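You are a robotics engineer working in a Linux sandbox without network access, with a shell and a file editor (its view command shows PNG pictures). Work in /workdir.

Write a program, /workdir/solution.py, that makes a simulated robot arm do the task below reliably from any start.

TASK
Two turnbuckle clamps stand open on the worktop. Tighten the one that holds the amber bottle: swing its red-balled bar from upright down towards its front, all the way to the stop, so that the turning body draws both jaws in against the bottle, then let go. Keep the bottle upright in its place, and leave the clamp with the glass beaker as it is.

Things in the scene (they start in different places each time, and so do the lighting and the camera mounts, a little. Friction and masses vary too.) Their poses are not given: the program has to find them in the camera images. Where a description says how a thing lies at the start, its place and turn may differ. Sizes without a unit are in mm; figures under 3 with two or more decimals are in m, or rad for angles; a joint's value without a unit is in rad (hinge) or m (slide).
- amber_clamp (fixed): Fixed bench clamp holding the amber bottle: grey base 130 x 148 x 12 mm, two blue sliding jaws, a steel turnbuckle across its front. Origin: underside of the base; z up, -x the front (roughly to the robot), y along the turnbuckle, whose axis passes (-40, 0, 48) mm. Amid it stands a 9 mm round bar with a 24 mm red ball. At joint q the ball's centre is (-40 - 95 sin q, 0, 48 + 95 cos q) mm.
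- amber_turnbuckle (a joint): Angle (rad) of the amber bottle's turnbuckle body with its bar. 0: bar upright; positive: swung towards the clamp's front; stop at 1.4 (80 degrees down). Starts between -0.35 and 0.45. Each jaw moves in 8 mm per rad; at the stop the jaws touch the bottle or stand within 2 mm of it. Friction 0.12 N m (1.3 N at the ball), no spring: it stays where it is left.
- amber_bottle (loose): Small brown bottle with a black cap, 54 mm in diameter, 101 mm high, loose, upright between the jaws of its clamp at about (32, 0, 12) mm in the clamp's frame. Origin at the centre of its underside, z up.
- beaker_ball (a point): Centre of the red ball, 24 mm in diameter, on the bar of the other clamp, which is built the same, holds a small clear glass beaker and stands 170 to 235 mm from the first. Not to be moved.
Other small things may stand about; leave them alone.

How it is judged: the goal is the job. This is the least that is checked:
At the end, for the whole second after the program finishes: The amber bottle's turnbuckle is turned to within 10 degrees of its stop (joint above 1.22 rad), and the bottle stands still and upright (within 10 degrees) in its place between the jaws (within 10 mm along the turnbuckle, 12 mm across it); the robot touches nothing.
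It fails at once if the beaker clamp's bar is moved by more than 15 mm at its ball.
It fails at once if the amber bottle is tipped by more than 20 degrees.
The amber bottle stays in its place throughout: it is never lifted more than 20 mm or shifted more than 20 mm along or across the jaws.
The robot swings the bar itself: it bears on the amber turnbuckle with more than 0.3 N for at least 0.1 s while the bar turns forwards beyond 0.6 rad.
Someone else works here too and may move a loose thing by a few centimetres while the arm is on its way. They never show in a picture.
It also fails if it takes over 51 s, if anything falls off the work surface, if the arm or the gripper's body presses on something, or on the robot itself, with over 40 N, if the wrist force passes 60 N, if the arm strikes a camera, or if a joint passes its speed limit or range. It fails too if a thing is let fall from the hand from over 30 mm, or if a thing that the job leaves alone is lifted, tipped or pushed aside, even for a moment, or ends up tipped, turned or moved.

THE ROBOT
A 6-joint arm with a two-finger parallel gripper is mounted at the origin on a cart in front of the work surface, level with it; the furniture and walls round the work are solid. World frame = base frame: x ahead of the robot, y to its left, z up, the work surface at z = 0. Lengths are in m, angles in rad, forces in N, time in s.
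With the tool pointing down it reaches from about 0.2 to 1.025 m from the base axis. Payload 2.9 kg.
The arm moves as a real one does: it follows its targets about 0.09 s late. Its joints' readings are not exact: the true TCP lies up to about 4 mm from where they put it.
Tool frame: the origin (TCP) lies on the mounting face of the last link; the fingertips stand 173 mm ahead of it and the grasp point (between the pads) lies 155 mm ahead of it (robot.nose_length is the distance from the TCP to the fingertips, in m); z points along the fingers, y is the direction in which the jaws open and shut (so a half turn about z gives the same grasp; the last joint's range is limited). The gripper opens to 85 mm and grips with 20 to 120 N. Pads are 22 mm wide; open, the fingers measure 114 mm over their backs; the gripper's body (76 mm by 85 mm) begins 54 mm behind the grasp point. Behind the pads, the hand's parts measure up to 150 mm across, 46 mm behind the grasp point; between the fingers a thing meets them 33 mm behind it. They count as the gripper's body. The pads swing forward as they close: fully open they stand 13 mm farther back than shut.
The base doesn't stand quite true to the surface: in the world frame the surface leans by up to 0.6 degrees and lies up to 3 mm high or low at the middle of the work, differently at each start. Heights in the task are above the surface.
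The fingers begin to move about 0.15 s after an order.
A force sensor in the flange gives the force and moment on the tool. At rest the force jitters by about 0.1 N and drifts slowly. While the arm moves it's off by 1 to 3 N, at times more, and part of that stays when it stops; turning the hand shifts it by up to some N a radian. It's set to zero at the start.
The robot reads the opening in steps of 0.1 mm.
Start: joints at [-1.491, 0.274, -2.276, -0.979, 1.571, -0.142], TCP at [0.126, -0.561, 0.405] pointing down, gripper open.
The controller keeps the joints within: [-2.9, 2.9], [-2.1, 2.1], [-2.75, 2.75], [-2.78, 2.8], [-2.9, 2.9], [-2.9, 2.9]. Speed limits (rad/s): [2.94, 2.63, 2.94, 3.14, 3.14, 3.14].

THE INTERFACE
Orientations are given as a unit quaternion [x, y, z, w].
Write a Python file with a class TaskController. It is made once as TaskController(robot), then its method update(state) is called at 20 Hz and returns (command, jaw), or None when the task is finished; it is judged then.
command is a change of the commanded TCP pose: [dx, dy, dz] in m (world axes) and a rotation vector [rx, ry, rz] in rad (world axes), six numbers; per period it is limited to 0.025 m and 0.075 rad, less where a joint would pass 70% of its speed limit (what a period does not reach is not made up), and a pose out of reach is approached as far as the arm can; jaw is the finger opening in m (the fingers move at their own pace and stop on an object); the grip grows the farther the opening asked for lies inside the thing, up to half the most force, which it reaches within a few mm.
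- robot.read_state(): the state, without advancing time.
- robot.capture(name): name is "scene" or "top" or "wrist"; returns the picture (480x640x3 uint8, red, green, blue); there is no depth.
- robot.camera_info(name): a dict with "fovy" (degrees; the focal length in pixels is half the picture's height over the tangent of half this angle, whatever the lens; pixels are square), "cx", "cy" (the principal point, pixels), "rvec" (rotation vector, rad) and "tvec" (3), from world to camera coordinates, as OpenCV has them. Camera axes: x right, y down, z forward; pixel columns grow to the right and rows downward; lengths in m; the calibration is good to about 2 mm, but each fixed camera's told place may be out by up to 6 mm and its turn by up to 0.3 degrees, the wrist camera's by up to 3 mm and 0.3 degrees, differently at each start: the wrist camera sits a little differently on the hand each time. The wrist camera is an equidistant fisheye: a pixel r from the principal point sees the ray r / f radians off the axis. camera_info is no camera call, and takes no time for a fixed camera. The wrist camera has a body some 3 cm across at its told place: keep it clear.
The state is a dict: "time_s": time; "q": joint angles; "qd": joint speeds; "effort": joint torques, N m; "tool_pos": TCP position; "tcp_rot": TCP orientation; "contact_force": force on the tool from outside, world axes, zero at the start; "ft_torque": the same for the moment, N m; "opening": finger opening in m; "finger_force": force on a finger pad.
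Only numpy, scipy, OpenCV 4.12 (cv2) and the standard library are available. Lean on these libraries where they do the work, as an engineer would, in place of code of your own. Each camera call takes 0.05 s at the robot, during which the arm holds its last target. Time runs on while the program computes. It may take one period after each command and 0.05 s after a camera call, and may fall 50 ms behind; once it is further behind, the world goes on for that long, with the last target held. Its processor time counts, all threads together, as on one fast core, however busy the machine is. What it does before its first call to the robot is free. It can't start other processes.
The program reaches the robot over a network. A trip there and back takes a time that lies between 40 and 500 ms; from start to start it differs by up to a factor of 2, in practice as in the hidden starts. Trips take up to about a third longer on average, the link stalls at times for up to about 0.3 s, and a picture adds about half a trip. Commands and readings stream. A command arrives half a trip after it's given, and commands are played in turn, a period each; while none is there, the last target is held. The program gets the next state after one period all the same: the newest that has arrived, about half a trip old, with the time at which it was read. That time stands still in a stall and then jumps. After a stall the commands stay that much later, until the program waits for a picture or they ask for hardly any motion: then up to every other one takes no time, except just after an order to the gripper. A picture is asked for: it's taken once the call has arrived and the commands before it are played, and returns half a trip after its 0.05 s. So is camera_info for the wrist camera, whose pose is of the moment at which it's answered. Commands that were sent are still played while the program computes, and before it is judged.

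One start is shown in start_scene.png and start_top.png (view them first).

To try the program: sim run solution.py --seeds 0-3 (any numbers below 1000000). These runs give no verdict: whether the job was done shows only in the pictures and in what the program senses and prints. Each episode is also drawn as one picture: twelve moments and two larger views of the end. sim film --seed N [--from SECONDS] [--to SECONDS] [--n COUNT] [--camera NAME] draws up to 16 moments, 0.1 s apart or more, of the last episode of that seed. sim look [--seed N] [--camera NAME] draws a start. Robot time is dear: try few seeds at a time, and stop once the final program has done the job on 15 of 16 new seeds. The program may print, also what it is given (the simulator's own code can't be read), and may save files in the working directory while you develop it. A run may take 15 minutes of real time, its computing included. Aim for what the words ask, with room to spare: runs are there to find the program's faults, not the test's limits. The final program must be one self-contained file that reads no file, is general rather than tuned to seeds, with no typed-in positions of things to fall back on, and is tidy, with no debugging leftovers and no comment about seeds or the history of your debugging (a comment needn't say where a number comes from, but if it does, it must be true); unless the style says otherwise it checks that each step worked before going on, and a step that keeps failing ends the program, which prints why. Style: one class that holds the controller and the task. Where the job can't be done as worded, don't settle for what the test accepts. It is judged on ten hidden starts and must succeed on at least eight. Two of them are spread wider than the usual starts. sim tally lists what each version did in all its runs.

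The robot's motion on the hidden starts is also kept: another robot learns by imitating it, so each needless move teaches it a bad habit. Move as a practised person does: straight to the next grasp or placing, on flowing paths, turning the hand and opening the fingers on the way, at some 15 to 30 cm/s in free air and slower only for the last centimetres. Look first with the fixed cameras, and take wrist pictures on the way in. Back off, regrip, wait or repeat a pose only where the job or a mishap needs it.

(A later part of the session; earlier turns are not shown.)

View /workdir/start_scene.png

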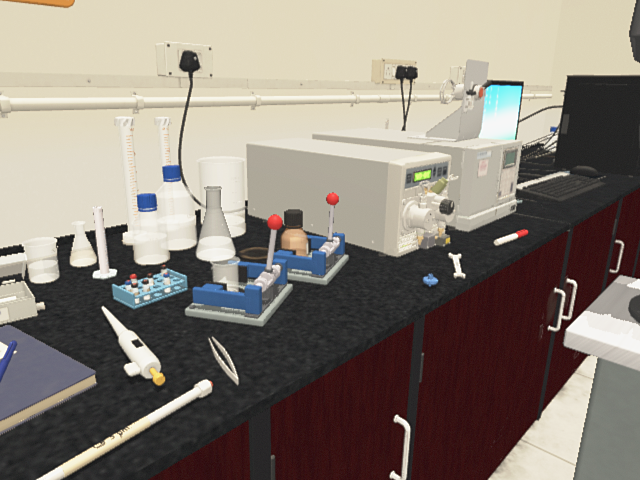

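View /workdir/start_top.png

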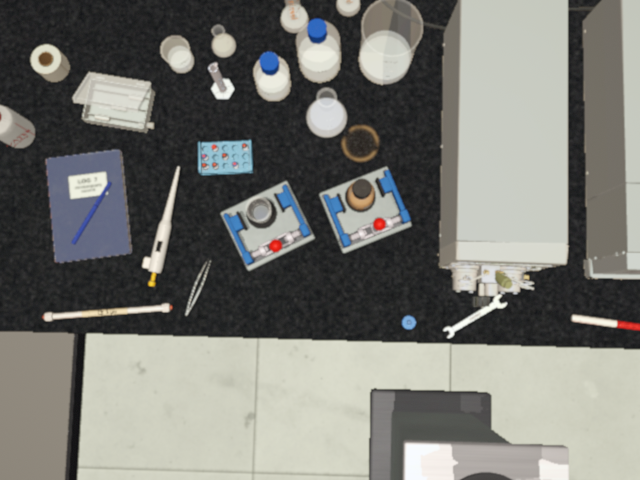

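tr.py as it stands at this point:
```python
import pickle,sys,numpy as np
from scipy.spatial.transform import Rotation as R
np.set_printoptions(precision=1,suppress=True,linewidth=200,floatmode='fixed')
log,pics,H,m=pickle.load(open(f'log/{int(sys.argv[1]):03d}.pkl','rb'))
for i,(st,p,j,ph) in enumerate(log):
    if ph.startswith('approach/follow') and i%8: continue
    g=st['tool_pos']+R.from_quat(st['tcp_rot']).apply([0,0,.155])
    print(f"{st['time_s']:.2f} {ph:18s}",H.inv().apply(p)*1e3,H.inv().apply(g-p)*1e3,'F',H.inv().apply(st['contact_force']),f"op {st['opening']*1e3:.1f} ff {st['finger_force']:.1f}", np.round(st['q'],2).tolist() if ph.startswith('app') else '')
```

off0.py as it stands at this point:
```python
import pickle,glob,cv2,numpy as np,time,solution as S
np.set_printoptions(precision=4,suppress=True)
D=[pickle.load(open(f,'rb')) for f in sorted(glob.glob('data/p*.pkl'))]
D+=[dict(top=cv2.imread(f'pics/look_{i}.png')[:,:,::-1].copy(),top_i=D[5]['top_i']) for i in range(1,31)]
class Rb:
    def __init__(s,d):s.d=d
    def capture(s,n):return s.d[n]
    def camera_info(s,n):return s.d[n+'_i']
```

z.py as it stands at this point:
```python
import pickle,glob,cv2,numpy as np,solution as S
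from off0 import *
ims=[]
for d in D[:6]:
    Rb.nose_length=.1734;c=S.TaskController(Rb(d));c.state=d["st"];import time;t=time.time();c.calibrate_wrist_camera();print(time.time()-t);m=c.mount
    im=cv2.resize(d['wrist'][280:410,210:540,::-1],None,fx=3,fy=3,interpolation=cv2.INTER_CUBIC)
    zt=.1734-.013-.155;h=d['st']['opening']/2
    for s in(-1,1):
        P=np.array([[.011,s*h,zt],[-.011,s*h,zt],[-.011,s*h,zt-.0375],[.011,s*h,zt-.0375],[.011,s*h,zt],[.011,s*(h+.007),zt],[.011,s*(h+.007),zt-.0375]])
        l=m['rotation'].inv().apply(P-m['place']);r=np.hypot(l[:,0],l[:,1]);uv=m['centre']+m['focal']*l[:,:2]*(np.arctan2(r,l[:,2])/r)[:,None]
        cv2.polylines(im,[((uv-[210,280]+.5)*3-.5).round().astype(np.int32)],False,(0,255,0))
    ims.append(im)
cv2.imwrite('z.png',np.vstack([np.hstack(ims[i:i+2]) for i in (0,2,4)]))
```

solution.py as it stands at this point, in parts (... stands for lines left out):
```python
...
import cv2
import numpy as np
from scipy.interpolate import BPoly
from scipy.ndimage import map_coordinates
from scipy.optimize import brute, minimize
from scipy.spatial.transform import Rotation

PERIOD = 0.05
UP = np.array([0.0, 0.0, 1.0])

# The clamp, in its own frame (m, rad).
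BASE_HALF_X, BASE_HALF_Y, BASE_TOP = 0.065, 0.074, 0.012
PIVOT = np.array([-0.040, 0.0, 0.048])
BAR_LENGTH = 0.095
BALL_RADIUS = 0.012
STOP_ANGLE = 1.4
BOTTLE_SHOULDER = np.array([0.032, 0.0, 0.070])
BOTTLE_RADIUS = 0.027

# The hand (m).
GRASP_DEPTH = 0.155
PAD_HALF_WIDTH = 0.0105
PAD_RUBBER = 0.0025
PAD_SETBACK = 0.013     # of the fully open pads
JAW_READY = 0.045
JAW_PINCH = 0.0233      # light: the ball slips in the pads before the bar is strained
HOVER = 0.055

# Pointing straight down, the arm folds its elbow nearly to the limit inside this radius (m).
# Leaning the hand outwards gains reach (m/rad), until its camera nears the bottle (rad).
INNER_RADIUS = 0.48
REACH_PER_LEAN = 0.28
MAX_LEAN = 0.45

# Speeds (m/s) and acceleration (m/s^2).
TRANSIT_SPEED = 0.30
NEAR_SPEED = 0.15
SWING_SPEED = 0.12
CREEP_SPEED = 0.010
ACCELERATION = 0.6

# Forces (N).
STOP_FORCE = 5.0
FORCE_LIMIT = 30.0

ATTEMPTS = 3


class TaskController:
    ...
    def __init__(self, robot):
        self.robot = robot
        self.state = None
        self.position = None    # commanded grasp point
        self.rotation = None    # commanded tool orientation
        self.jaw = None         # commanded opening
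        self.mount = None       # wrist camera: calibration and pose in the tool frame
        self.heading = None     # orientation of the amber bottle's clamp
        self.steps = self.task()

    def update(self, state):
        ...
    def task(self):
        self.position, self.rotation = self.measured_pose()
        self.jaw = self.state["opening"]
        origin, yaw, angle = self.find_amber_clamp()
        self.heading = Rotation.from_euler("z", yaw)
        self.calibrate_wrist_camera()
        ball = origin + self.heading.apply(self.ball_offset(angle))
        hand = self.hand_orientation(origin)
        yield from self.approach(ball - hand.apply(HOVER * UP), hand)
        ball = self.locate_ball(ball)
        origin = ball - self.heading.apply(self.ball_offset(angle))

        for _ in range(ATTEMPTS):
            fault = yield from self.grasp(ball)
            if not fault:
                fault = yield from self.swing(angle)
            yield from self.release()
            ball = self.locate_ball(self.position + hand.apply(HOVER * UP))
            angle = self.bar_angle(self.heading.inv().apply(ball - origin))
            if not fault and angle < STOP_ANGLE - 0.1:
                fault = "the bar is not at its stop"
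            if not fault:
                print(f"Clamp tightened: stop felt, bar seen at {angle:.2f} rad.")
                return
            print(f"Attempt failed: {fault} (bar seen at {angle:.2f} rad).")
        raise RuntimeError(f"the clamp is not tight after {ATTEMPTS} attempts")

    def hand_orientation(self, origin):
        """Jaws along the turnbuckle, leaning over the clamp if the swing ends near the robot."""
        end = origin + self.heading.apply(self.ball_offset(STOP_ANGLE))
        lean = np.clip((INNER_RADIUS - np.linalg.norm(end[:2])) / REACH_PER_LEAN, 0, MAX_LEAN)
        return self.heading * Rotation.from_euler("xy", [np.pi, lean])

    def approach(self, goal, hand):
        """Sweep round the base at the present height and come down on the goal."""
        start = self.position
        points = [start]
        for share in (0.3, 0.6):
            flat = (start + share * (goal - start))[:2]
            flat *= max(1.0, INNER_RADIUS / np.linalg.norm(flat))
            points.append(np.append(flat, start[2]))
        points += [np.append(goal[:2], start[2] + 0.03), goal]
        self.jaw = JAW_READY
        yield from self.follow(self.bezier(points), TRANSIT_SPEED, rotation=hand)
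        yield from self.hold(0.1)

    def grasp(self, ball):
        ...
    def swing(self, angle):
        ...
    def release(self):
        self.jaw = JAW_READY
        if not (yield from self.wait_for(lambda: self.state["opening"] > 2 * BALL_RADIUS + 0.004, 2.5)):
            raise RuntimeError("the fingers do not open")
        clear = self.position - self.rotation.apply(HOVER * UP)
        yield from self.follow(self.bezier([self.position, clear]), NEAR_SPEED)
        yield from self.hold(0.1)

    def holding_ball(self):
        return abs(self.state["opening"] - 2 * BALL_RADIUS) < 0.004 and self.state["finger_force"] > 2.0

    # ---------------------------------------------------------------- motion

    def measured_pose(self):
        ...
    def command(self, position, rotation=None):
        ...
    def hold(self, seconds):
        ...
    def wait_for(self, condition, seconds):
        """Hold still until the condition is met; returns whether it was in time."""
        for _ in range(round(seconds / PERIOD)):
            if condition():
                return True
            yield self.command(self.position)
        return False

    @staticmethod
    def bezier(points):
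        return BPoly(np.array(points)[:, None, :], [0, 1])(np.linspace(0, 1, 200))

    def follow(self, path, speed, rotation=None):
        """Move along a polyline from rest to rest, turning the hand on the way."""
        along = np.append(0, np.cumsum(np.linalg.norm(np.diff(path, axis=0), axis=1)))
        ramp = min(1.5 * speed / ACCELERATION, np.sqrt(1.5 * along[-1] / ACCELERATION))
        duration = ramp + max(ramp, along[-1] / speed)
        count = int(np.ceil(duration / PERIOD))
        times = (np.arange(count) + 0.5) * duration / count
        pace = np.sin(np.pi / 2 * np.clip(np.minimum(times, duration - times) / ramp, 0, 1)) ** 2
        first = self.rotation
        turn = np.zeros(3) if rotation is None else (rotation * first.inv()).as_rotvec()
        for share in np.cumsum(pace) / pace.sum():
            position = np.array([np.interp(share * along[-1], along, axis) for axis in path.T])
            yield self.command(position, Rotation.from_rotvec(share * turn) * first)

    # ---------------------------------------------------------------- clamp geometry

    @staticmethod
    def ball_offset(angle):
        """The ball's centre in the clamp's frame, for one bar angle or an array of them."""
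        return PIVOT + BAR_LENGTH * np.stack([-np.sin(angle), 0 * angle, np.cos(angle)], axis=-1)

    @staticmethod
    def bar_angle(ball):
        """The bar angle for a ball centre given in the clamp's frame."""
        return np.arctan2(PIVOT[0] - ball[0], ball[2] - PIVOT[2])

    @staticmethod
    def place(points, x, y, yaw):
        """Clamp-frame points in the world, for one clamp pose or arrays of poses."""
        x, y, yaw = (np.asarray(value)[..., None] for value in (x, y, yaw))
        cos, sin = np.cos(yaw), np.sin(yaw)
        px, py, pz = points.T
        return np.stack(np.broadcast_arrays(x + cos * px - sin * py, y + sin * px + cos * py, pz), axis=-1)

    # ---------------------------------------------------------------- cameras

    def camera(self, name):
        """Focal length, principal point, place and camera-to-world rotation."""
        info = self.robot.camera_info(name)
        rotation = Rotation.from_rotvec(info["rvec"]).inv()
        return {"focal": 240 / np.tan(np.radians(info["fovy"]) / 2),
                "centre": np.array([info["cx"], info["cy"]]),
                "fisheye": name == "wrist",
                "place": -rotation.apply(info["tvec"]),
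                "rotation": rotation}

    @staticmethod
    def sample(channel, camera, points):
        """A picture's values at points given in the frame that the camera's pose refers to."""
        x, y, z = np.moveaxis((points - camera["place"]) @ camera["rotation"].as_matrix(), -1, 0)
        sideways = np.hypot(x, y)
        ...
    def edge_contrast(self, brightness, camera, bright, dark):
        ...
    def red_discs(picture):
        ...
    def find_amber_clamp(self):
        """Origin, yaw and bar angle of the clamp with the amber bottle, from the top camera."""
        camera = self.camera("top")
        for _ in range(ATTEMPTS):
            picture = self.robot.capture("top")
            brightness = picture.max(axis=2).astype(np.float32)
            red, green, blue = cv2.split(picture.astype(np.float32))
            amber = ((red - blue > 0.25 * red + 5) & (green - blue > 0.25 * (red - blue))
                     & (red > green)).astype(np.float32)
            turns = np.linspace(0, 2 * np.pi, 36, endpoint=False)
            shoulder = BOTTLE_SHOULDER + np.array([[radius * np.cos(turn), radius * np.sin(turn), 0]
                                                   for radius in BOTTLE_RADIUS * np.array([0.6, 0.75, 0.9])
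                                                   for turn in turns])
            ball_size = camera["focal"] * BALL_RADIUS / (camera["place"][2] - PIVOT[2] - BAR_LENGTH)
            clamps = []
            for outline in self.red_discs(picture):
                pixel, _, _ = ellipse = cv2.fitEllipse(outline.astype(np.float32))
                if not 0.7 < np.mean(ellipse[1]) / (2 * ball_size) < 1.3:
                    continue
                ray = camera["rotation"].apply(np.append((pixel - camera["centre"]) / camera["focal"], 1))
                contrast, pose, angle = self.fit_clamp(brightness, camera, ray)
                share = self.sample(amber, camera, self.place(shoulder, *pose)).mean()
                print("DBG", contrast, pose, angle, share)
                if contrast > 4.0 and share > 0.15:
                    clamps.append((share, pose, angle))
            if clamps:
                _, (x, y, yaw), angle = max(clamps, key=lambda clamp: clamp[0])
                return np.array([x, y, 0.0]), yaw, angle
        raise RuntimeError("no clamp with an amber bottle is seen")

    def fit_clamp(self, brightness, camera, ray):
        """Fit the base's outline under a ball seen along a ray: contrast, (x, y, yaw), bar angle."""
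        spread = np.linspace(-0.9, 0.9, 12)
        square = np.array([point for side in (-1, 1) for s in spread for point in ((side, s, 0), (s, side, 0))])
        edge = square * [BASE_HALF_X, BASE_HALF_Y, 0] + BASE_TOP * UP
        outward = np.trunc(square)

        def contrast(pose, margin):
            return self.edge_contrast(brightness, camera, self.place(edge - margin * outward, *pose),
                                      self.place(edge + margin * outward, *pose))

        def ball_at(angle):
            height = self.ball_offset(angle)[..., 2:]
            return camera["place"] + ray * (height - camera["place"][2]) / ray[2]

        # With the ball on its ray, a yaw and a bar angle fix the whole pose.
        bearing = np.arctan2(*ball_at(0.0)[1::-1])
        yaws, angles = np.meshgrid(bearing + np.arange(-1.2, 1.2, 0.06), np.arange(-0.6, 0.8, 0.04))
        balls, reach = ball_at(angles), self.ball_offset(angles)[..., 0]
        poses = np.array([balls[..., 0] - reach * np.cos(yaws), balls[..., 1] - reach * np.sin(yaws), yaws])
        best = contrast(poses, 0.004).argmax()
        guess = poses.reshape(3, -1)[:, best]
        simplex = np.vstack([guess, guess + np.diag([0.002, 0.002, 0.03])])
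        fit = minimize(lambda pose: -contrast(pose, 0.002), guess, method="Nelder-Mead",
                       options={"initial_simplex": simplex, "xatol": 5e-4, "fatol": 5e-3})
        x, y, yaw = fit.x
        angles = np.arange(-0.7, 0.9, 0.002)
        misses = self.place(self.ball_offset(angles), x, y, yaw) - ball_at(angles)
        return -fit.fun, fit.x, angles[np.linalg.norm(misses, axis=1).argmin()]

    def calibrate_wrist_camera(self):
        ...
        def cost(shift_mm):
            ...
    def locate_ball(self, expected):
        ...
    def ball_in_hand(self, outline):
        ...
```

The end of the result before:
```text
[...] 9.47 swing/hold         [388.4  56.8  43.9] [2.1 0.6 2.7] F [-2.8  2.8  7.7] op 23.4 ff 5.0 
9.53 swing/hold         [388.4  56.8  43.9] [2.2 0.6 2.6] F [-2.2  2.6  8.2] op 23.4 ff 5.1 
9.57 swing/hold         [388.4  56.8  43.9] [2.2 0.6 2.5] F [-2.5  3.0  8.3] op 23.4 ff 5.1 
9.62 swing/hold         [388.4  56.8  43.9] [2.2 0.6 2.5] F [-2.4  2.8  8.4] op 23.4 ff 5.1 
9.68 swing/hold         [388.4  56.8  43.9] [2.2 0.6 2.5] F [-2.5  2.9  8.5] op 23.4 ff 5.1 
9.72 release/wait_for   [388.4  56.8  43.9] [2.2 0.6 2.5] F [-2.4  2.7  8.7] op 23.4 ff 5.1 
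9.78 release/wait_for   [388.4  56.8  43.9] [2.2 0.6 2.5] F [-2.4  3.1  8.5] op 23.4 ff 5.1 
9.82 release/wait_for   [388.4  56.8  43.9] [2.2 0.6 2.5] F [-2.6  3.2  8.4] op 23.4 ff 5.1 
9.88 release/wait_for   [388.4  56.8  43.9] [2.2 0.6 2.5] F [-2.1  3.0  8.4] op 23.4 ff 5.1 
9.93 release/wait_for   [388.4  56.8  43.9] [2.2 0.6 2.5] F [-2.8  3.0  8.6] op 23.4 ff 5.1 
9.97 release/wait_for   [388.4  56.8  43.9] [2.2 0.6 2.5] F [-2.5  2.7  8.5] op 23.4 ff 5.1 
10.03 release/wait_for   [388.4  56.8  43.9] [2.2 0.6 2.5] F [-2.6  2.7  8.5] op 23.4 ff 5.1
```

```bash
cd /workdir; python3 - <<'E'
s=open('solution.py').read()
def rep(a,b):
    global s
    assert a in s,a
    s=s.replace(a,b)
def between(a,b,new):
    global s
    i=s.index(a);j=s.index(b,i);s=s[:i]+new+s[j:]
rep('JAW_PINCH = 0.0233','JAW_PINCH = 0.0231')
rep('CREEP_SPEED = 0.010','CREEP_SPEED = 0.018')
between('# Forces (N).','ATTEMPTS','''# Contact.
STOP_FORCE = 5.5        # N against the swing
BUMP_FORCE = 25.0       # N in free air
BIND_FORCE = 40.0       # N while swinging
SIDE_YIELD = 1.2e-4     # m/s per N along the turnbuckle
CREEP_FROM, CREEP_TO = STOP_ANGLE + 0.03, STOP_ANGLE + 0.22     # the hand's angle round the pivot

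''')
rep('''        self.mount = None ''','''        self.tare = np.zeros(3) # force reading with nothing touched
        self.mount = None ''')
between('''            if not fault and angle <''','''        raise RuntimeError(f"the clamp is not tight''','''            if angle > STOP_ANGLE - (0.02 if fault else 0.1):
                print(f"Clamp tightened: {fault or 'stop felt'}, bar seen at {angle:.2f} rad.")
                return
            print(f"Not tight yet: {fault or 'stop felt early'}, bar seen at {angle:.2f} rad.")
''')
between('''        yield from self.follow(self.bezier(points), TRANSIT''','''    def holding_ball''','''        yield from self.follow(points, TRANSIT_SPEED, rotation=hand)
        yield from self.hold(0.1)

    def grasp(self, ball):
        """Come down round the ball and pinch it. Returns a fault, or None."""
        self.tare = self.state["contact_force"].copy()
        above = ball - self.rotation.apply(HOVER / 2 * UP)
        yield from self.follow([self.position, above, above, ball], NEAR_SPEED, final_jaw=JAW_PINCH)
        if not (yield from self.wait_for(self.holding_ball, 2.5)):
            return "the fingers did not close on the ball"
        return None

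    def swing(self, angle):
        """Carry the held ball from the given bar angle until the stop is felt. Returns a fault, or None."""
        origin = self.position - self.heading.apply(self.ball_offset(angle))
        sweep = CREEP_FROM - angle
        angles = np.concatenate([angle + sweep * self.profile(sweep * BAR_LENGTH, SWING_SPEED, CREEP_SPEED),
                                 np.arange(CREEP_FROM, CREEP_TO, CREEP_SPEED * PERIOD / BAR_LENGTH)[1:]])
        side, felt = 0.0, 0
        for target in angles:
            force = self.heading.inv().apply(self.state["contact_force"] - self.tare)
            reached = self.bar_angle(self.heading.inv().apply(self.measured_pose()[0] - origin))
            resistance = force @ [np.cos(reached), 0, np.sin(reached)]
            felt = felt + 1 if reached > STOP_ANGLE - 0.05 and resistance > STOP_FORCE else 0
            if felt >= 2:
                return None
            if np.linalg.norm(force) > BIND_FORCE:
                return "the bar binds"
            side += SIDE_YIELD * force[1] * PERIOD
            yield self.command(origin + self.heading.apply(self.ball_offset(target) + [0, side, 0]))
        return "no stop felt"

    def release(self):
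        """Let go of the ball and draw the hand back."""
        self.jaw = JAW_READY
        if not (yield from self.wait_for(lambda: self.state["opening"] > 2 * BALL_RADIUS + 0.002, 2.5)):
            raise RuntimeError("the fingers do not open")
        yield from self.follow([self.position, self.position - self.rotation.apply(HOVER * UP)], NEAR_SPEED)
        yield from self.hold(0.1)

''')
between('''    @staticmethod
    def bezier''','''    # ---------------------------------------------------------------- clamp geo''','''    @staticmethod
    def profile(length, speed, end_speed=0.0):
        """The share of a path's length covered after each period, with smooth speed ramps."""
        ramp = min(1.5 * speed / ACCELERATION, np.sqrt(1.5 * length / ACCELERATION))
        duration = ramp + max(ramp, length / speed)
        count = int(np.ceil(duration / PERIOD))
        times = (np.arange(count) + 0.5) * duration / count
        rise, fall = np.sin(np.pi / 2 * np.clip(np.array([times, duration - times]) / ramp, 0, 1)) ** 2
        pace = rise * (end_speed + (speed - end_speed) * fall)
        return np.cumsum(pace) / pace.sum()

    def follow(self, control_points, speed, rotation=None, final_jaw=None):
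        """Move through free air along a Bezier curve, turning the hand on the way.

        final_jaw is ordered a little before the end, as the fingers are slow to start.
        """
        path = BPoly(np.array(control_points)[:, None, :], [0, 1])(np.linspace(0, 1, 200))
        along = np.append(0, np.cumsum(np.linalg.norm(np.diff(path, axis=0), axis=1)))
        first = self.rotation
        turn = np.zeros(3) if rotation is None else (rotation * first.inv()).as_rotvec()
        shares = self.profile(along[-1], speed)
        for step, share in enumerate(shares):
            if np.linalg.norm(self.state["contact_force"] - self.tare) > BUMP_FORCE:
                raise RuntimeError("the hand bumped into something")
            if final_jaw is not None and (len(shares) - step) * PERIOD < 0.175:
                self.jaw = final_jaw
            position = np.array([np.interp(share * along[-1], along, axis) for axis in path.T])
            yield self.command(position, Rotation.from_rotvec(share * turn) * first)

''')
rep('''        ball = self.locate_ball(ball)
''','''        ball = self.locate_ball(ball)
        if np.linalg.norm(self.measured_pose()[0] - self.position) > 0.015:
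            raise RuntimeError("the arm did not reach the clamp")
''')
open('solution.py','w').write(s)
E
cat > sm.py <<'E'
import pickle,sys,glob,os,numpy as np
from scipy.spatial.transform import Rotation as R
np.set_printoptions(precision=1,suppress=True,linewidth=200,floatmode='fixed')
for f in sorted(glob.glob('log/*.pkl'),key=os.path.getmtime):
    log,pics,H,m=pickle.load(open(f,'rb'))
    F=H.inv().apply(np.array([l[0]['contact_force'] for l in log]));ph=np.array([l[3].split('/')[0] for l in log])
    G=np.array([l[0]['tool_pos']+R.from_quat(l[0]['tcp_rot']).apply([0,0,.155]) for l in log]);q=np.array([l[0]['q'] for l in log])
    F0=F[np.where(ph=='grasp')[0][1]];F=F-F0;s=np.where(ph=='swing')[0];ff=np.array([l[0]['finger_force'] for l in log])
    e=np.where(ff>1)[0][-1];near=(G[:,1]<.14)&(G[:,1]>-.2)
    print(f[4:7],'Fy0 %.1f'%F[s[2],1],'maxabs',np.abs(F[s[0]:e+1]).max(0),'end',F[e],'ff %.1f..%.1f'%(ff[s[2:]].min(),ff[s].max()),'swing %.2fs'%(len(s)*.05),'drop-end z %.1f'%((G[s[-1],2]-G[e,2])*1e3),'q3 %.2f'%q[:,2].min(),'tareF %.1f'%np.linalg.norm(F0),'z over pump %.3f'%G[near&(ph=='approach'),2].min(), 'end xy',G[e,:2]*1e3)
E
rm log/*; cat solution.py tail.py > dev.py; sim run dev.py --seeds 1,2,3,15; python3 sm.py; python3 tr.py 407 | grep -v approach
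```

```text
seed 1: ran (11.13 s)
  peaks (forces smoothed over 0.04 s; joint_speed as a share of its limit): {'wrist_N': 25.88, 'joint_speed': 0.26}
  printed:
    DBG 9.82826042175293 [0.49011539 0.3937888  0.51060702] 0.014000000000000679 0.5764875
    DBG 8.572693824768066 [0.64287741 0.23654228 0.41405618] -0.14999999999999947 0.0
    DBG mount [1.45408527 0.99381282 1.46578425] -11.070384
    DBG wrist [0.45405715 0.37359056 0.14299069] [array([0.45858936, 0.36722616, 0.14201542])]
    DBG wrist [0.37588724 0.32340441 0.05139883] [array([0.37040559, 0.31785006, 0.0613245 ])]
    Clamp tightened: stop felt, bar seen at 1.43 rad.
    log 407
seed 2: ran (11.36 s, 0.12 s of it while the program computed)
  peaks (forces smoothed over 0.04 s; joint_speed as a share of its limit): {'wrist_N': 16.89, 'joint_speed': 0.24}
  printed:
    DBG 9.229048728942871 [0.56660201 0.46017042 0.24979217] 0.02800000000000069 0.0
    DBG 9.70789909362793 [0.62630885 0.22515505 0.33765905] 0.2620000000000009 0.47591802
    DBG mount [ 2.44050982 -1.34395941  0.60904917] -11.90336
    DBG wrist [0.56535077 0.20375235 0.13975802] [array([0.56173967, 0.20161492, 0.13720472])]
    DBG wrist [0.49507771 0.17903198 0.04712227] [array([0.48664496, 0.1755233 , 0.05687773])]
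    Clamp tightened: stop felt, bar seen at 1.46 rad.
    log 80
seed 3: ran (12.0 s, 0.13 s of it while the program computed)
  peaks (forces smoothed over 0.04 s; joint_speed as a share of its limit): {'wrist_N': 16.47, 'joint_speed': 0.26}
  printed:
    DBG 10.019755363464355 [0.45411468 0.31538318 0.43657718] 0.24200000000000088 0.53799736
    DBG 10.048954963684082 [0.65651444 0.2006454  0.07193454] 0.2660000000000009 0.0
    DBG mount [ 0.18446227 -1.1285496   1.99918944] -11.209784
    DBG wrist [0.39723562 0.28884309 0.14023176] [array([0.39580271, 0.29446069, 0.13390536])]
    DBG wrist [0.33069026 0.26317586 0.04154925] [array([0.32339174, 0.25974099, 0.05373485])]
    Clamp tightened: stop felt, bar seen at 1.45 rad.
    log 954
seed 15: ran (10.92 s, 0.11 s of it while the program computed)
  peaks (forces smoothed over 0.04 s; joint_speed as a share of its limit): {'wrist_N': 13.75, 'joint_speed': 0.27}
  printed:
    DBG 9.49061107635498 [0.51232946 0.22080327 0.32902161] -0.10399999999999943 0.44899517
    DBG 9.840948104858398 [0.55902704 0.43519344 0.39012365] 0.13000000000000078 0.0
    DBG mount [-0.22979416  1.74294943  2.78698194] -10.868228
    DBG wrist [0.48380828 0.21106522 0.1424867 ] [array([0.48473673, 0.20864962, 0.13749415])]
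    DBG wrist [0.38578093 0.1740505  0.04558278] [array([0.37747674, 0.17161326, 0.05456468])]
    Clamp tightened: stop felt, bar seen at 1.46 rad.
    log 260
seed 1 drawn, picture: /workdir/pics/film_15_1.png
seed 2 drawn, picture: /workdir/pics/film_15_2.png
seed 3 drawn, picture: /workdir/pics/film_15_3.png
seed 15 drawn, picture: /workdir/pics/film_15_15.png
4 run
407 Fy0 3.8 maxabs [12.1 20.6 17.7] end [ 5.1  4.6 14.2] ff 6.9..10.3 swing 1.95s drop-end z 4.8 q3 -2.71 tareF 6.8 z over pump 0.254 end xy [377.2 321.4]
080 Fy0 11.6 maxabs [13.8 11.8 16.0] end [ 5.9 -3.6 15.5] ff 6.5..7.8 swing 1.90s drop-end z 5.9 q3 -2.62 tareF 1.7 z over pump 0.245 end xy [494.5 178.9]
954 Fy0 -5.5 maxabs [14.7  6.5 16.3] end [ 4.9  1.8 15.3] ff 6.9..7.7 swing 2.00s drop-end z 6.6 q3 -2.64 tareF 1.5 z over pump 0.251 end xy [331.1 263.7]
260 Fy0 -5.9 maxabs [13.2  8.8 14.3] end [1.9 0.9 3.9] ff 6.7..7.5 swing 2.15s drop-end z 4.8 q3 -2.64 tareF 2.6 z over pump 0.247 end xy [386.9 175.2]
4.92 grasp/follow       [578.7 104.0 197.9] [-3.2  1.1  1.8] F [ 2.8  5.2 -0.7] op 45.0 ff 0.0 
5.23 grasp/follow       [578.7 103.9 197.3] [-0.2  1.4  2.5] F [3.5 5.8 0.7] op 45.0 ff 0.0 
5.28 grasp/follow       [578.8 103.4 195.8] [-0.2  1.8  4.1] F [3.3 5.7 0.3] op 45.0 ff 0.0 
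5.33 grasp/follow       [578.9 102.7 193.0] [-0.3  2.6  6.8] F [3.3 5.8 0.6] op 45.0 ff 0.0 
5.38 grasp/follow       [579.0 101.6 188.9] [-0.4  3.7 10.6] F [3.0 5.3 0.7] op 45.0 ff 0.0 
5.43 grasp/follow       [579.1 100.2 183.6] [-0.6  4.9 15.5] F [3.0 5.0 0.5] op 45.0 ff 0.0 
5.48 grasp/follow       [579.3  98.6 177.3] [-0.6  6.1 21.4] F [3.0 5.6 0.4] op 45.0 ff 0.0 
5.53 grasp/follow       [579.4  97.3 170.4] [-0.2  7.0 27.9] F [3.3 5.2 1.0] op 45.0 ff 0.0 
5.58 grasp/follow       [579.5  96.6 163.4] [ 0.7  7.0 34.0] F [2.7 5.4 0.8] op 45.0 ff 0.0 
5.63 grasp/follow       [579.6  96.4 156.9] [ 2.2  6.4 38.7] F [3.0 5.7 1.0] op 45.0 ff 0.0 
5.68 grasp/follow       [579.6  96.3 151.4] [ 4.0  5.2 41.1] F [3.3 5.7 0.7] op 45.0 ff 0.0 
5.73 grasp/follow       [579.6  96.3 147.1] [ 5.1  3.7 40.3] F [3.4 6.3 1.4] op 45.0 ff 0.0 
5.78 grasp/follow       [579.6  96.3 144.3] [ 5.3  2.1 36.3] F [3.4 4.9 0.0] op 45.0 ff 0.0 
5.83 grasp/follow       [579.6  96.3 142.7] [ 4.9  0.8 30.1] F [3.4 5.0 0.5] op 45.0 ff 0.0 
5.88 grasp/follow       [579.6  96.3 142.1] [ 4.3  0.0 22.7] F [ 2.9  5.6 -0.4] op 45.0 ff 0.0 
5.93 grasp/follow       [579.6  96.3 142.0] [ 3.7 -0.4 15.3] F [ 3.1  5.2 -0.4] op 45.0 ff 0.0 
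5.98 grasp/wait_for     [579.6  96.3 142.0] [ 3.2 -0.5  8.9] F [ 0.8  5.2 -0.7] op 45.0 ff 0.0 
6.03 grasp/wait_for     [579.6  96.3 142.0] [ 2.7 -0.5  4.0] F [2.9 4.3 0.6] op 45.0 ff 0.0 
6.08 grasp/wait_for     [579.6  96.3 142.0] [ 2.1 -0.5  0.8] F [3.8 4.4 0.1] op 45.0 ff 0.0 
6.13 grasp/wait_for     [579.6  96.3 142.0] [ 1.5 -0.5 -0.7] F [ 3.5  5.4 -0.8] op 45.0 ff 0.0 
6.18 grasp/wait_for     [579.6  96.3 142.0] [ 1.2 -0.5 -0.8] F [3.0 5.4 0.1] op 39.0 ff 0.0 
6.23 grasp/wait_for     [579.6  96.3 142.0] [ 0.9 -0.5 -0.9] F [ 3.0  5.8 -0.4] op 31.7 ff 0.0 
6.28 grasp/wait_for     [579.6  96.3 142.0] [ 0.6 -0.5 -1.1] F [ 2.7  5.7 -0.5] op 24.4 ff 0.0 
6.33 swing              [579.5  96.3 142.0] [ 0.6 -0.5 -1.1] F [4.0 9.7 4.2] op 23.2 ff 6.7 
6.38 swing              [578.7  96.3 142.0] [ 1.4 -0.5 -1.1] F [2.8 9.3 2.1] op 23.2 ff 6.8 
6.43 swing              [576.6  96.3 141.9] [ 3.4 -0.6 -1.0] F [4.6 9.5 3.8] op 23.2 ff 6.9 
6.48 swing              [573.1  96.4 141.7] [ 6.8 -0.6 -0.9] F [4.5 9.1 5.7] op 23.2 ff 7.0 
6.53 swing              [568.3  96.4 141.2] [11.6 -0.6 -0.3] F [4.3 9.3 7.1] op 23.2 ff 7.0 
6.58 swing              [562.7  96.4 140.3] [17.1 -0.6  0.6] F [4.2 9.1 7.2] op 23.2 ff 7.1 
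6.63 swing              [557.1  96.4 139.0] [22.5 -0.6  1.9] F [4.9 9.1 5.4] op 23.2 ff 7.0 
6.68 swing              [551.6  96.5 137.4] [27.3 -0.7  3.5] F [4.5 9.5 5.7] op 23.2 ff 7.0 
6.73 swing              [546.2  96.5 135.4] [30.7 -0.8  5.5] F [4.6 9.8 4.9] op 23.2 ff 7.0 
6.78 swing              [540.9  96.5 133.2] [32.6 -0.9  7.7] F [ 5.0 12.6  5.3] op 23.2 ff 7.2 
6.83 swing              [535.7  96.6 130.6] [33.0 -1.0 10.0] F [ 5.0 15.3  5.8] op 23.2 ff 7.6 
6.88 swing              [530.7  96.7 127.7] [32.3 -1.2 12.1] F [ 4.5 17.4  8.3] op 23.2 ff 8.1 
6.93 swing              [525.9  96.7 124.5] [31.1 -1.4 14.1] F [ 3.1 21.2  7.5] op 23.2 ff 8.8 
6.98 swing              [521.3  96.8 121.0] [29.7 -1.7 16.4] F [ 7.1 22.6 -7.3] op 23.2 ff 9.1 
7.03 swing              [516.9  97.0 117.3] [28.6 -1.9 19.4] F [ 10.7  24.4 -17.0] op 23.2 ff 9.7 
7.08 swing              [512.8  97.1 113.3] [27.8 -1.9 22.7] F [ 10.7  23.8 -15.3] op 23.2 ff 9.3 
7.13 swing              [508.9  97.2 109.0] [27.2 -2.1 25.5] F [ 11.3  26.4 -13.1] op 23.2 ff 10.0 
7.18 swing              [505.3  97.3 104.5] [26.5 -2.2 27.7] F [ 5.5 26.4 -2.6] op 23.2 ff 10.3 
7.23 swing              [501.9  97.4  99.9] [25.6 -2.2 29.7] F [-1.0 23.0 10.1] op 23.2 ff 9.7 
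7.28 swing              [498.9  97.5  95.0] [24.3 -2.1 31.3] F [-4.2 20.2 13.4] op 23.2 ff 9.0 
7.33 swing              [496.1  97.6  89.9] [22.7 -2.1 32.4] F [-5.3 19.5 13.9] op 23.2 ff 8.7 
7.38 swing              [493.7  97.7  84.7] [20.8 -2.2 33.4] F [-6.3 18.1 12.8] op 23.2 ff 8.5 
7.43 swing              [491.6  97.7  79.3] [19.0 -2.1 34.2] F [-5.9 17.6 11.9] op 23.2 ff 8.3 
7.48 swing              [489.8  97.8  74.0] [17.0 -2.2 34.8] F [-6.4 16.5 11.7] op 23.2 ff 8.1 
7.53 swing              [488.5  97.9  69.2] [14.9 -2.2 34.7] F [-7.4 15.5  9.7] op 23.2 ff 8.0 
7.58 swing              [487.7  97.9  65.4] [12.6 -2.2 33.3] F [-7.7 15.0  9.5] op 23.2 ff 7.9 
7.63 swing              [487.2  98.0  62.8] [10.3 -2.2 30.6] F [-7.8 14.0  8.6] op 23.2 ff 7.8 
7.68 swing              [487.0  98.0  61.3] [ 8.0 -2.2 26.7] F [-8.6 12.7  8.4] op 23.2 ff 7.7 
7.73 swing              [486.8  98.1  60.4] [ 6.0 -2.2 22.0] F [-8.5 13.3  8.0] op 23.2 ff 7.6 
7.78 swing              [486.7  98.1  59.5] [ 4.2 -2.2 17.2] F [-8.3 12.4  6.4] op 23.2 ff 7.6 
7.83 swing              [486.6  98.2  58.6] [ 2.7 -2.3 12.8] F [-6.4 14.3  4.7] op 23.2 ff 7.5 
7.88 swing              [486.5  98.2  57.7] [ 1.7 -2.3  9.3] F [-2.8 13.2  2.3] op 23.2 ff 7.5 
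7.93 swing              [486.4  98.3  56.8] [ 1.0 -2.3  7.2] F [ 2.3 13.1  1.5] op 23.2 ff 7.5 
7.98 swing              [486.3  98.3  55.9] [ 0.7 -2.4  6.5] F [ 3.4 12.9  1.8] op 23.2 ff 7.5 
8.03 swing              [486.2  98.3  55.0] [ 0.8 -2.4  6.8] F [-0.3 12.5  2.4] op 23.2 ff 7.4 
8.08 swing              [486.2  98.4  54.1] [ 0.9 -2.4  7.4] F [-4.3 11.4  3.7] op 23.2 ff 7.3 
8.13 swing              [486.1  98.4  53.2] [ 1.1 -2.3  8.0] F [-6.6 10.5  4.1] op 23.2 ff 7.2 
8.18 swing              [486.0  98.4  52.3] [ 1.0 -2.3  8.4] F [-7.2  9.4  3.8] op 23.2 ff 7.2 
8.23 swing              [486.0  98.5  51.4] [ 1.0 -2.4  8.6] F [-5.1  9.8  9.1] op 23.2 ff 7.4 
8.28 release/wait_for   [486.0  98.5  51.4] [ 1.2 -2.3  8.2] F [-3.0  9.6 14.8] op 23.2 ff 7.5 
8.33 release/wait_for   [486.0  98.5  51.4] [ 1.2 -2.3  7.6] F [ 1.8  9.0 16.1] op 23.2 ff 7.6 
8.38 release/wait_for   [486.0  98.5  51.4] [ 1.1 -2.3  6.9] F [ 4.6  9.4 16.5] op 23.2 ff 7.7 
8.43 release/wait_for   [486.0  98.5  51.4] [ 0.9 -2.3  6.1] F [ 6.3  9.9 15.4] op 23.2 ff 7.7 
8.48 release/wait_for   [486.0  98.5  51.4] [ 0.7 -2.3  5.2] F [ 7.0  9.9 15.5] op 23.2 ff 7.8 
8.53 release/wait_for   [486.0  98.5  51.4] [ 0.4 -2.4  4.3] F [ 7.7 10.3 15.3] op 23.2 ff 7.8 
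8.58 release/wait_for   [486.0  98.5  51.4] [ 0.1 -2.4  3.8] F [ 8.5 10.4 14.9] op 23.2 ff 7.8 
8.63 release/follow     [486.0  98.5  51.5] [-0.1 -2.4  3.5] F [2.4 5.8 0.3] op 29.2 ff 0.0 
8.68 release/follow     [486.0  98.5  52.2] [-0.1 -2.4  2.8] F [2.9 5.4 0.6] op 36.5 ff 0.0 
8.73 release/follow     [486.0  98.5  54.0] [-0.2 -2.3  0.8] F [3.2 5.0 0.3] op 43.8 ff 0.0 
8.78 release/follow     [486.0  98.5  57.3] [-0.5 -2.0 -2.9] F [3.3 5.5 0.2] op 45.0 ff 0.0 
8.83 release/follow     [486.0  98.5  62.1] [-0.8 -1.5 -8.2] F [2.7 5.3 0.7] op 45.0 ff 0.0 
8.88 release/follow     [486.0  98.5  68.2] [ -0.7  -1.2 -14.8] F [2.5 5.3 0.5] op 45.0 ff 0.0 
8.93 release/follow     [486.0  98.5  75.2] [ -0.3  -1.0 -21.8] F [2.8 5.4 0.8] op 45.0 ff 0.0 
8.98 release/follow     [486.0  98.5  82.6] [ -0.7  -0.7 -29.8] F [3.2 5.5 0.2] op 45.0 ff 0.0 
9.03 release/follow     [486.0  98.5  89.6] [ -2.0  -0.6 -37.8] F [ 2.8  4.4 -1.3] op 45.0 ff 0.0 
9.08 release/follow     [486.0  98.5  95.7] [ -2.3  -0.5 -42.6] F [ 2.9  4.2 -1.5] op 45.0 ff 0.0 
9.13 release/follow     [486.0  98.5 100.5] [ -1.3  -0.3 -43.0] F [ 2.6  5.2 -0.6] op 45.0 ff 0.0 
9.18 release/follow     [486.0  98.5 103.8] [  0.2  -0.3 -39.5] F [ 3.9  5.3 -0.5] op 45.0 ff 0.0 
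9.23 release/follow     [486.0  98.5 105.6] [  1.2  -0.2 -33.4] F [ 4.0  5.0 -0.1] op 45.0 ff 0.0 
9.28 release/follow     [486.0  98.5 106.3] [  1.8  -0.2 -25.6] F [3.8 5.6 0.2] op 45.0 ff 0.0 
9.33 release/follow     [486.0  98.5 106.4] [  2.3  -0.1 -17.5] F [2.8 5.0 0.5] op 45.0 ff 0.0 
9.38 release/hold       [486.0  98.5 106.4] [  2.9  -0.1 -10.2] F [1.7 5.5 0.0] op 45.0 ff 0.0 
9.43 release/hold       [486.0  98.5 106.4] [ 3.6 -0.0 -4.4] F [3.1 5.0 0.9] op 45.0 ff 0.0 
9.48                    [486.0  98.5 106.4] [ 4.0  0.0 -0.4] F [3.4 5.0 0.5] op 45.0 ff 0.0
```

```bash
cd /workdir; python3 - <<'E'
s=open('solution.py').read()
def rep(a,b):
    global s
    assert a in s,a
    s=s.replace(a,b)
def between(a,b,new):
    global s
    i=s.index(a);j=s.index(b,i);s=s[:i]+new+s[j:]
rep('SIDE_YIELD = 1.2e-4 ','SIDE_YIELD = 2.0e-4 ')
rep('GRASP_DEPTH = 0.155','GRASP_DEPTH = 0.158     # where the ball is pinched, ahead of the TCP')
rep('''JAW_READY = 0.045
''','''JAW_READY = 0.045
JAW_RELEASE = 0.036
''')
rep('''draw the hand back."""
        self.jaw = JAW_READY''','''draw the hand back."""
        self.jaw = JAW_RELEASE''')
rep('''        above = ball - self.rot''','''        self.jaw = JAW_READY
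        above = ball - self.rot''')
between('''        points = [start]''','''        points += [''','''        bearing = np.arctan2(start[1], start[0])
        span = np.arctan2(goal[1], goal[0]) - bearing
        radius = TRANSIT_RADIUS / np.cos(span / 4)
        points = [start] + [np.array([radius * np.cos(turn), radius * np.sin(turn), start[2]])
                            for turn in bearing + span * np.array([0.3, 0.65])]
''')
rep('''HOVER = 0.055
''','''HOVER = 0.052
TRANSIT_RADIUS = 0.45   # about as near as the hand passes the base
''')
open('solution.py','w').write(s)
import numpy as np
from scipy.interpolate import BPoly
st=np.array([.126,-.561,.246])
for g in [(.56,.2,.19),(.42,.2,.19),(.45,.37,.19),(.38,.45,.19),(.5,.5,.19),(.62,.18,.19)]:
    g=np.array(g);b=np.arctan2(st[1],st[0]);sp=np.arctan2(g[1],g[0])-b;r=.45/np.cos(sp/4)
    P=[st]+[np.array([r*np.cos(t),r*np.sin(t),st[2]]) for t in b+sp*np.array([.3,.65])]+[np.append(g[:2],st[2]+.03),g]
    p=BPoly(np.array(P)[:,None],[0,1])(np.linspace(0,1,200))
    print(g,np.hypot(*p.T[:2]).min().round(3),np.linalg.norm(np.diff(p,axis=0),axis=1).sum().round(3),np.linalg.norm(g-st).round(3),p[np.abs(p[:,1]+.2).argmin()].round(3),p[np.abs(p[:,1]-.14).argmin()].round(3))
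E
for s in $(seq 40 139); do sim look --seed $s --camera top >/dev/null; done; ls pics | grep look | sort -V | tail -1
cat > survey.py <<'E'
import solution as S,io,contextlib,re
from off0 import *
fs=sorted(glob.glob('pics/look_*.png'),key=lambda f:int(re.findall(r'\d+',f)[0]))
orb=cv2.SIFT_create();ref=D[0]['top'];k0,d0=orb.detectAndCompute(ref,None);rows=[]
for i,f in enumerate(fs):
    im=cv2.imread(f)[:,:,::-1].copy();k,d=orb.detectAndCompute(im,None);m=cv2.BFMatcher(cv2.NORM_L2,True).match(d,d0)
    A,_=cv2.estimateAffinePartial2D(np.array([k[x.queryIdx].pt for x in m]),np.array([k0[x.trainIdx].pt for x in m]),ransacReprojThreshold=1.5)
    im=cv2.warpAffine(im,A,(640,480),flags=cv2.INTER_CUBIC);c=S.TaskController(Rb(dict(top=im,top_i=D[0]['top_i'])));o_=io.StringIO()
    with contextlib.redirect_stdout(o_):o,yaw,a=c.find_amber_clamp()
    L=np.array([[float(x) for x in l[4:].replace('[',' ').replace(']',' ').split()] for l in o_.getvalue().splitlines()])
    e=o[:2]-.1336*np.array([np.cos(yaw),np.sin(yaw)]);oth=L[L[:,5].argmin()];ob=oth[1:3]+c.ball_offset(oth[4])[0]*np.array([np.cos(oth[3]),np.sin(oth[3])])
    seg=np.linspace(e,o[:2]+0*e,20)
    rows.append([10+i,*o[:2],yaw,a,*e,np.hypot(*e),np.hypot(max(.494-e[0],0),e[1]-.096),np.linalg.norm(seg-ob,axis=1).min(),len(L),L[:,0].min(),L[:,5].max(),L[:,5].min()])
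R_=np.array(rows);np.set_printoptions(precision=3,linewidth=200)
print('seed x y yaw q ex ey er dpump dball n contrast amber other');print(R_.min(0));print(R_.max(0))
for c in (8,7,9):print(R_[R_[:,c].argsort()[:4]])
print(R_[R_[:,4].argsort()[:3]]);print(R_[R_[:,2].argsort()[-3:]])
E
python3 survey.py
```

```text
[0.56 0.2  0.19] 0.446 0.907 0.878 [ 0.399 -0.199  0.249] [0.543 0.14  0.234]
[0.42 0.2  0.19] 0.421 0.873 0.818 [ 0.377 -0.201  0.249] [0.429 0.139 0.235]
[0.45 0.37 0.19] 0.427 1.047 0.987 [ 0.382 -0.201  0.248] [0.457 0.14  0.248]
[0.38 0.45 0.19] 0.418 1.125 1.044 [ 0.378 -0.2    0.248] [0.43  0.138 0.25 ]
[0.5  0.5  0.19] 0.432 1.181 1.126 [ 0.386 -0.199  0.248] [0.477 0.142 0.25 ]
[0.62 0.18 0.19] 0.454 0.915 0.892 [ 0.411 -0.201  0.249] [0.6   0.139 0.229]
look_130.png
seed x y yaw q ex ey er dpump dball n contrast amber other
[10.     0.441  0.212  0.318 -0.298  0.314  0.147  0.397  0.056  0.128  2.     7.388  0.18   0.   ]
[139.      0.657   0.451   0.52    0.504   0.536   0.4     0.598   0.342   0.285   2.     10.705   0.67    0.014]
[[ 97.      0.647   0.217   0.505  -0.104   0.53    0.152   0.551   0.056   0.271   2.      7.578   0.45    0.   ]
 [127.      0.62    0.22    0.49    0.04    0.502   0.157   0.526   0.061   0.184   2.      8.731   0.303   0.   ]
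 [ 50.      0.628   0.226   0.515   0.436   0.512   0.16    0.536   0.064   0.216   2.      9.6     0.421   0.   ]
 [ 90.      0.657   0.212   0.399  -0.264   0.534   0.16    0.558   0.064   0.238   2.      7.388   0.353   0.   ]]
[[70.     0.485  0.213  0.52  -0.17   0.369  0.147  0.397  0.135  0.234  2.     9.251  0.43   0.   ]
 [11.     0.484  0.223  0.326  0.106  0.357  0.181  0.4    0.161  0.202  2.     8.967  0.548  0.   ]
 [71.     0.47   0.253  0.439  0.418  0.349  0.197  0.401  0.176  0.169  2.     8.244  0.348  0.   ]
 [48.     0.487  0.224  0.454  0.28   0.367  0.165  0.402  0.145  0.208  2.     9.142  0.581  0.   ]]
[[126.      0.508   0.274   0.51    0.298   0.392   0.209   0.444   0.152   0.128   2.      9.621   0.459   0.   ]
 [ 45.      0.505   0.25    0.477   0.39    0.386   0.189   0.43    0.142   0.129   2.      9.06    0.578   0.   ]
 [ 80.      0.6     0.379   0.437   0.146   0.479   0.323   0.578   0.227   0.141   2.      9.971   0.498   0.   ]
 [ 72.      0.466   0.321   0.335   0.12    0.34    0.277   0.438   0.238   0.145   2.      8.536   0.546   0.   ]]
[[125.      0.567   0.23    0.352  -0.298   0.441   0.184   0.478   0.102   0.194   2.      8.994   0.361   0.   ]
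 [ 33.      0.463   0.391   0.366  -0.292   0.338   0.343   0.481   0.292   0.212   2.      9.435   0.514   0.   ]
 [ 42.      0.585   0.243   0.459  -0.292   0.465   0.184   0.5     0.092   0.195   2.      8.822   0.356   0.   ]]
[[ 65.      0.569   0.447   0.358   0.088   0.444   0.4     0.598   0.308   0.211   2.      9.486   0.413   0.   ]
 [110.      0.54    0.45    0.419   0.262   0.418   0.396   0.576   0.31    0.285   2.      8.687   0.493   0.   ]
 [101.      0.544   0.451   0.434  -0.014   0.423   0.395   0.579   0.307   0.239   2.      9.908   0.467   0.   ]]
```

```bash
cd /workdir; python3 - <<'E'
s=open('solution.py').read()
def rep(a,b):
    global s
    assert a in s,a
    s=s.replace(a,b)
def between(a,b,new):
    global s
    i=s.index(a);j=s.index(b,i);s=s[:i]+new+s[j:]
rep('''BASE_HALF_X, BASE_HALF_Y, BASE_TOP = 0.065, 0.074, 0.012
''','''BASE_HALF_SIZE = np.array([0.065, 0.074, 0.0])
BASE_TOP_CENTRE = np.array([0.005, 0.0, 0.012])
''')
rep('square * [BASE_HALF_X, BASE_HALF_Y, 0] + BASE_TOP * UP','BASE_TOP_CENTRE + square * BASE_HALF_SIZE')
between('# Pointing straight down','# Speeds','''# The hand leans back over the clamp (rad). At the end of the swing this keeps the elbow
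# within its range and the knuckles away from the neighbours, with the camera clear of the bottle.
LEAN = 0.44

''')
between('    def hand_orientation','    def approach','')
rep('self.hand_orientation(origin)','self.heading * Rotation.from_euler("xy", [np.pi, LEAN])')
rep('share > 0.15','share > 0.08')
open('solution.py','w').write(s)
E
cat > z.py <<'E'
# overlay the clamp model, anchored at the wrist-measured ball, on the hover pictures
import pickle,glob,cv2,numpy as np,solution as S,io,contextlib
from scipy.spatial.transform import Rotation as R
from off0 import D,Rb
ims=[]
for k,sd in(('407',1),('080',2),('954',3)):
    log,pics,H,m=pickle.load(open(f'log/{k}.pkl','rb'))
    c=S.TaskController(Rb(D[sd]))
    with contextlib.redirect_stdout(io.StringIO()):o,yaw,a=c.find_amber_clamp()
    c.mount=m;n,p,st=pics[2];rot=R.from_quat(st['tcp_rot']);g=st['tool_pos']+rot.apply([0,0,.155])
    b=min((g+rot.apply(c.ball_in_hand(x)) for x in c.red_discs(p)),key=lambda b:np.linalg.norm(b-g));org=b-H.apply(c.ball_offset(a))
    im=cv2.resize(p[:340,160:500,::-1],None,fx=2,fy=2)
    def draw(P,col):
        P=np.concatenate([np.linspace(u,v,10) for u,v in zip(P,P[1:])]);l=m['rotation'].inv().apply(rot.inv().apply(org+H.apply(P)-g)-m['place']);r=np.hypot(l[:,0],l[:,1]);uv=m['centre']+m['focal']*l[:,:2]*(np.arctan2(r,l[:,2])/r)[:,None]
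        cv2.polylines(im,[((uv-[160,0])*2).round().astype(np.int32)],False,col)
    draw([[.07,.074,.012],[-.06,.074,.012],[-.06,-.074,.012],[.07,-.074,.012],[.07,.074,.012]],(0,255,0));draw([[-.04,.07,.048],[-.04,-.07,.048]],(0,0,255));draw([[.032,-.03,.113],[.032,.03,.113]],(0,0,255));ims.append(im)
cv2.imwrite('z.png',np.hstack(ims))
E
python3 z.py; python3 survey.py | head -3
```

View /workdir/z.png

```text
seed x y yaw q ex ey er dpump dball n contrast amber other
[10.     0.436  0.21   0.318 -0.354  0.309  0.144  0.392  0.054  0.132  2.     7.375  0.29   0.   ]
[139.      0.653   0.449   0.519   0.446   0.532   0.399   0.593   0.343   0.285   2.     10.704   0.824   0.   ]
```

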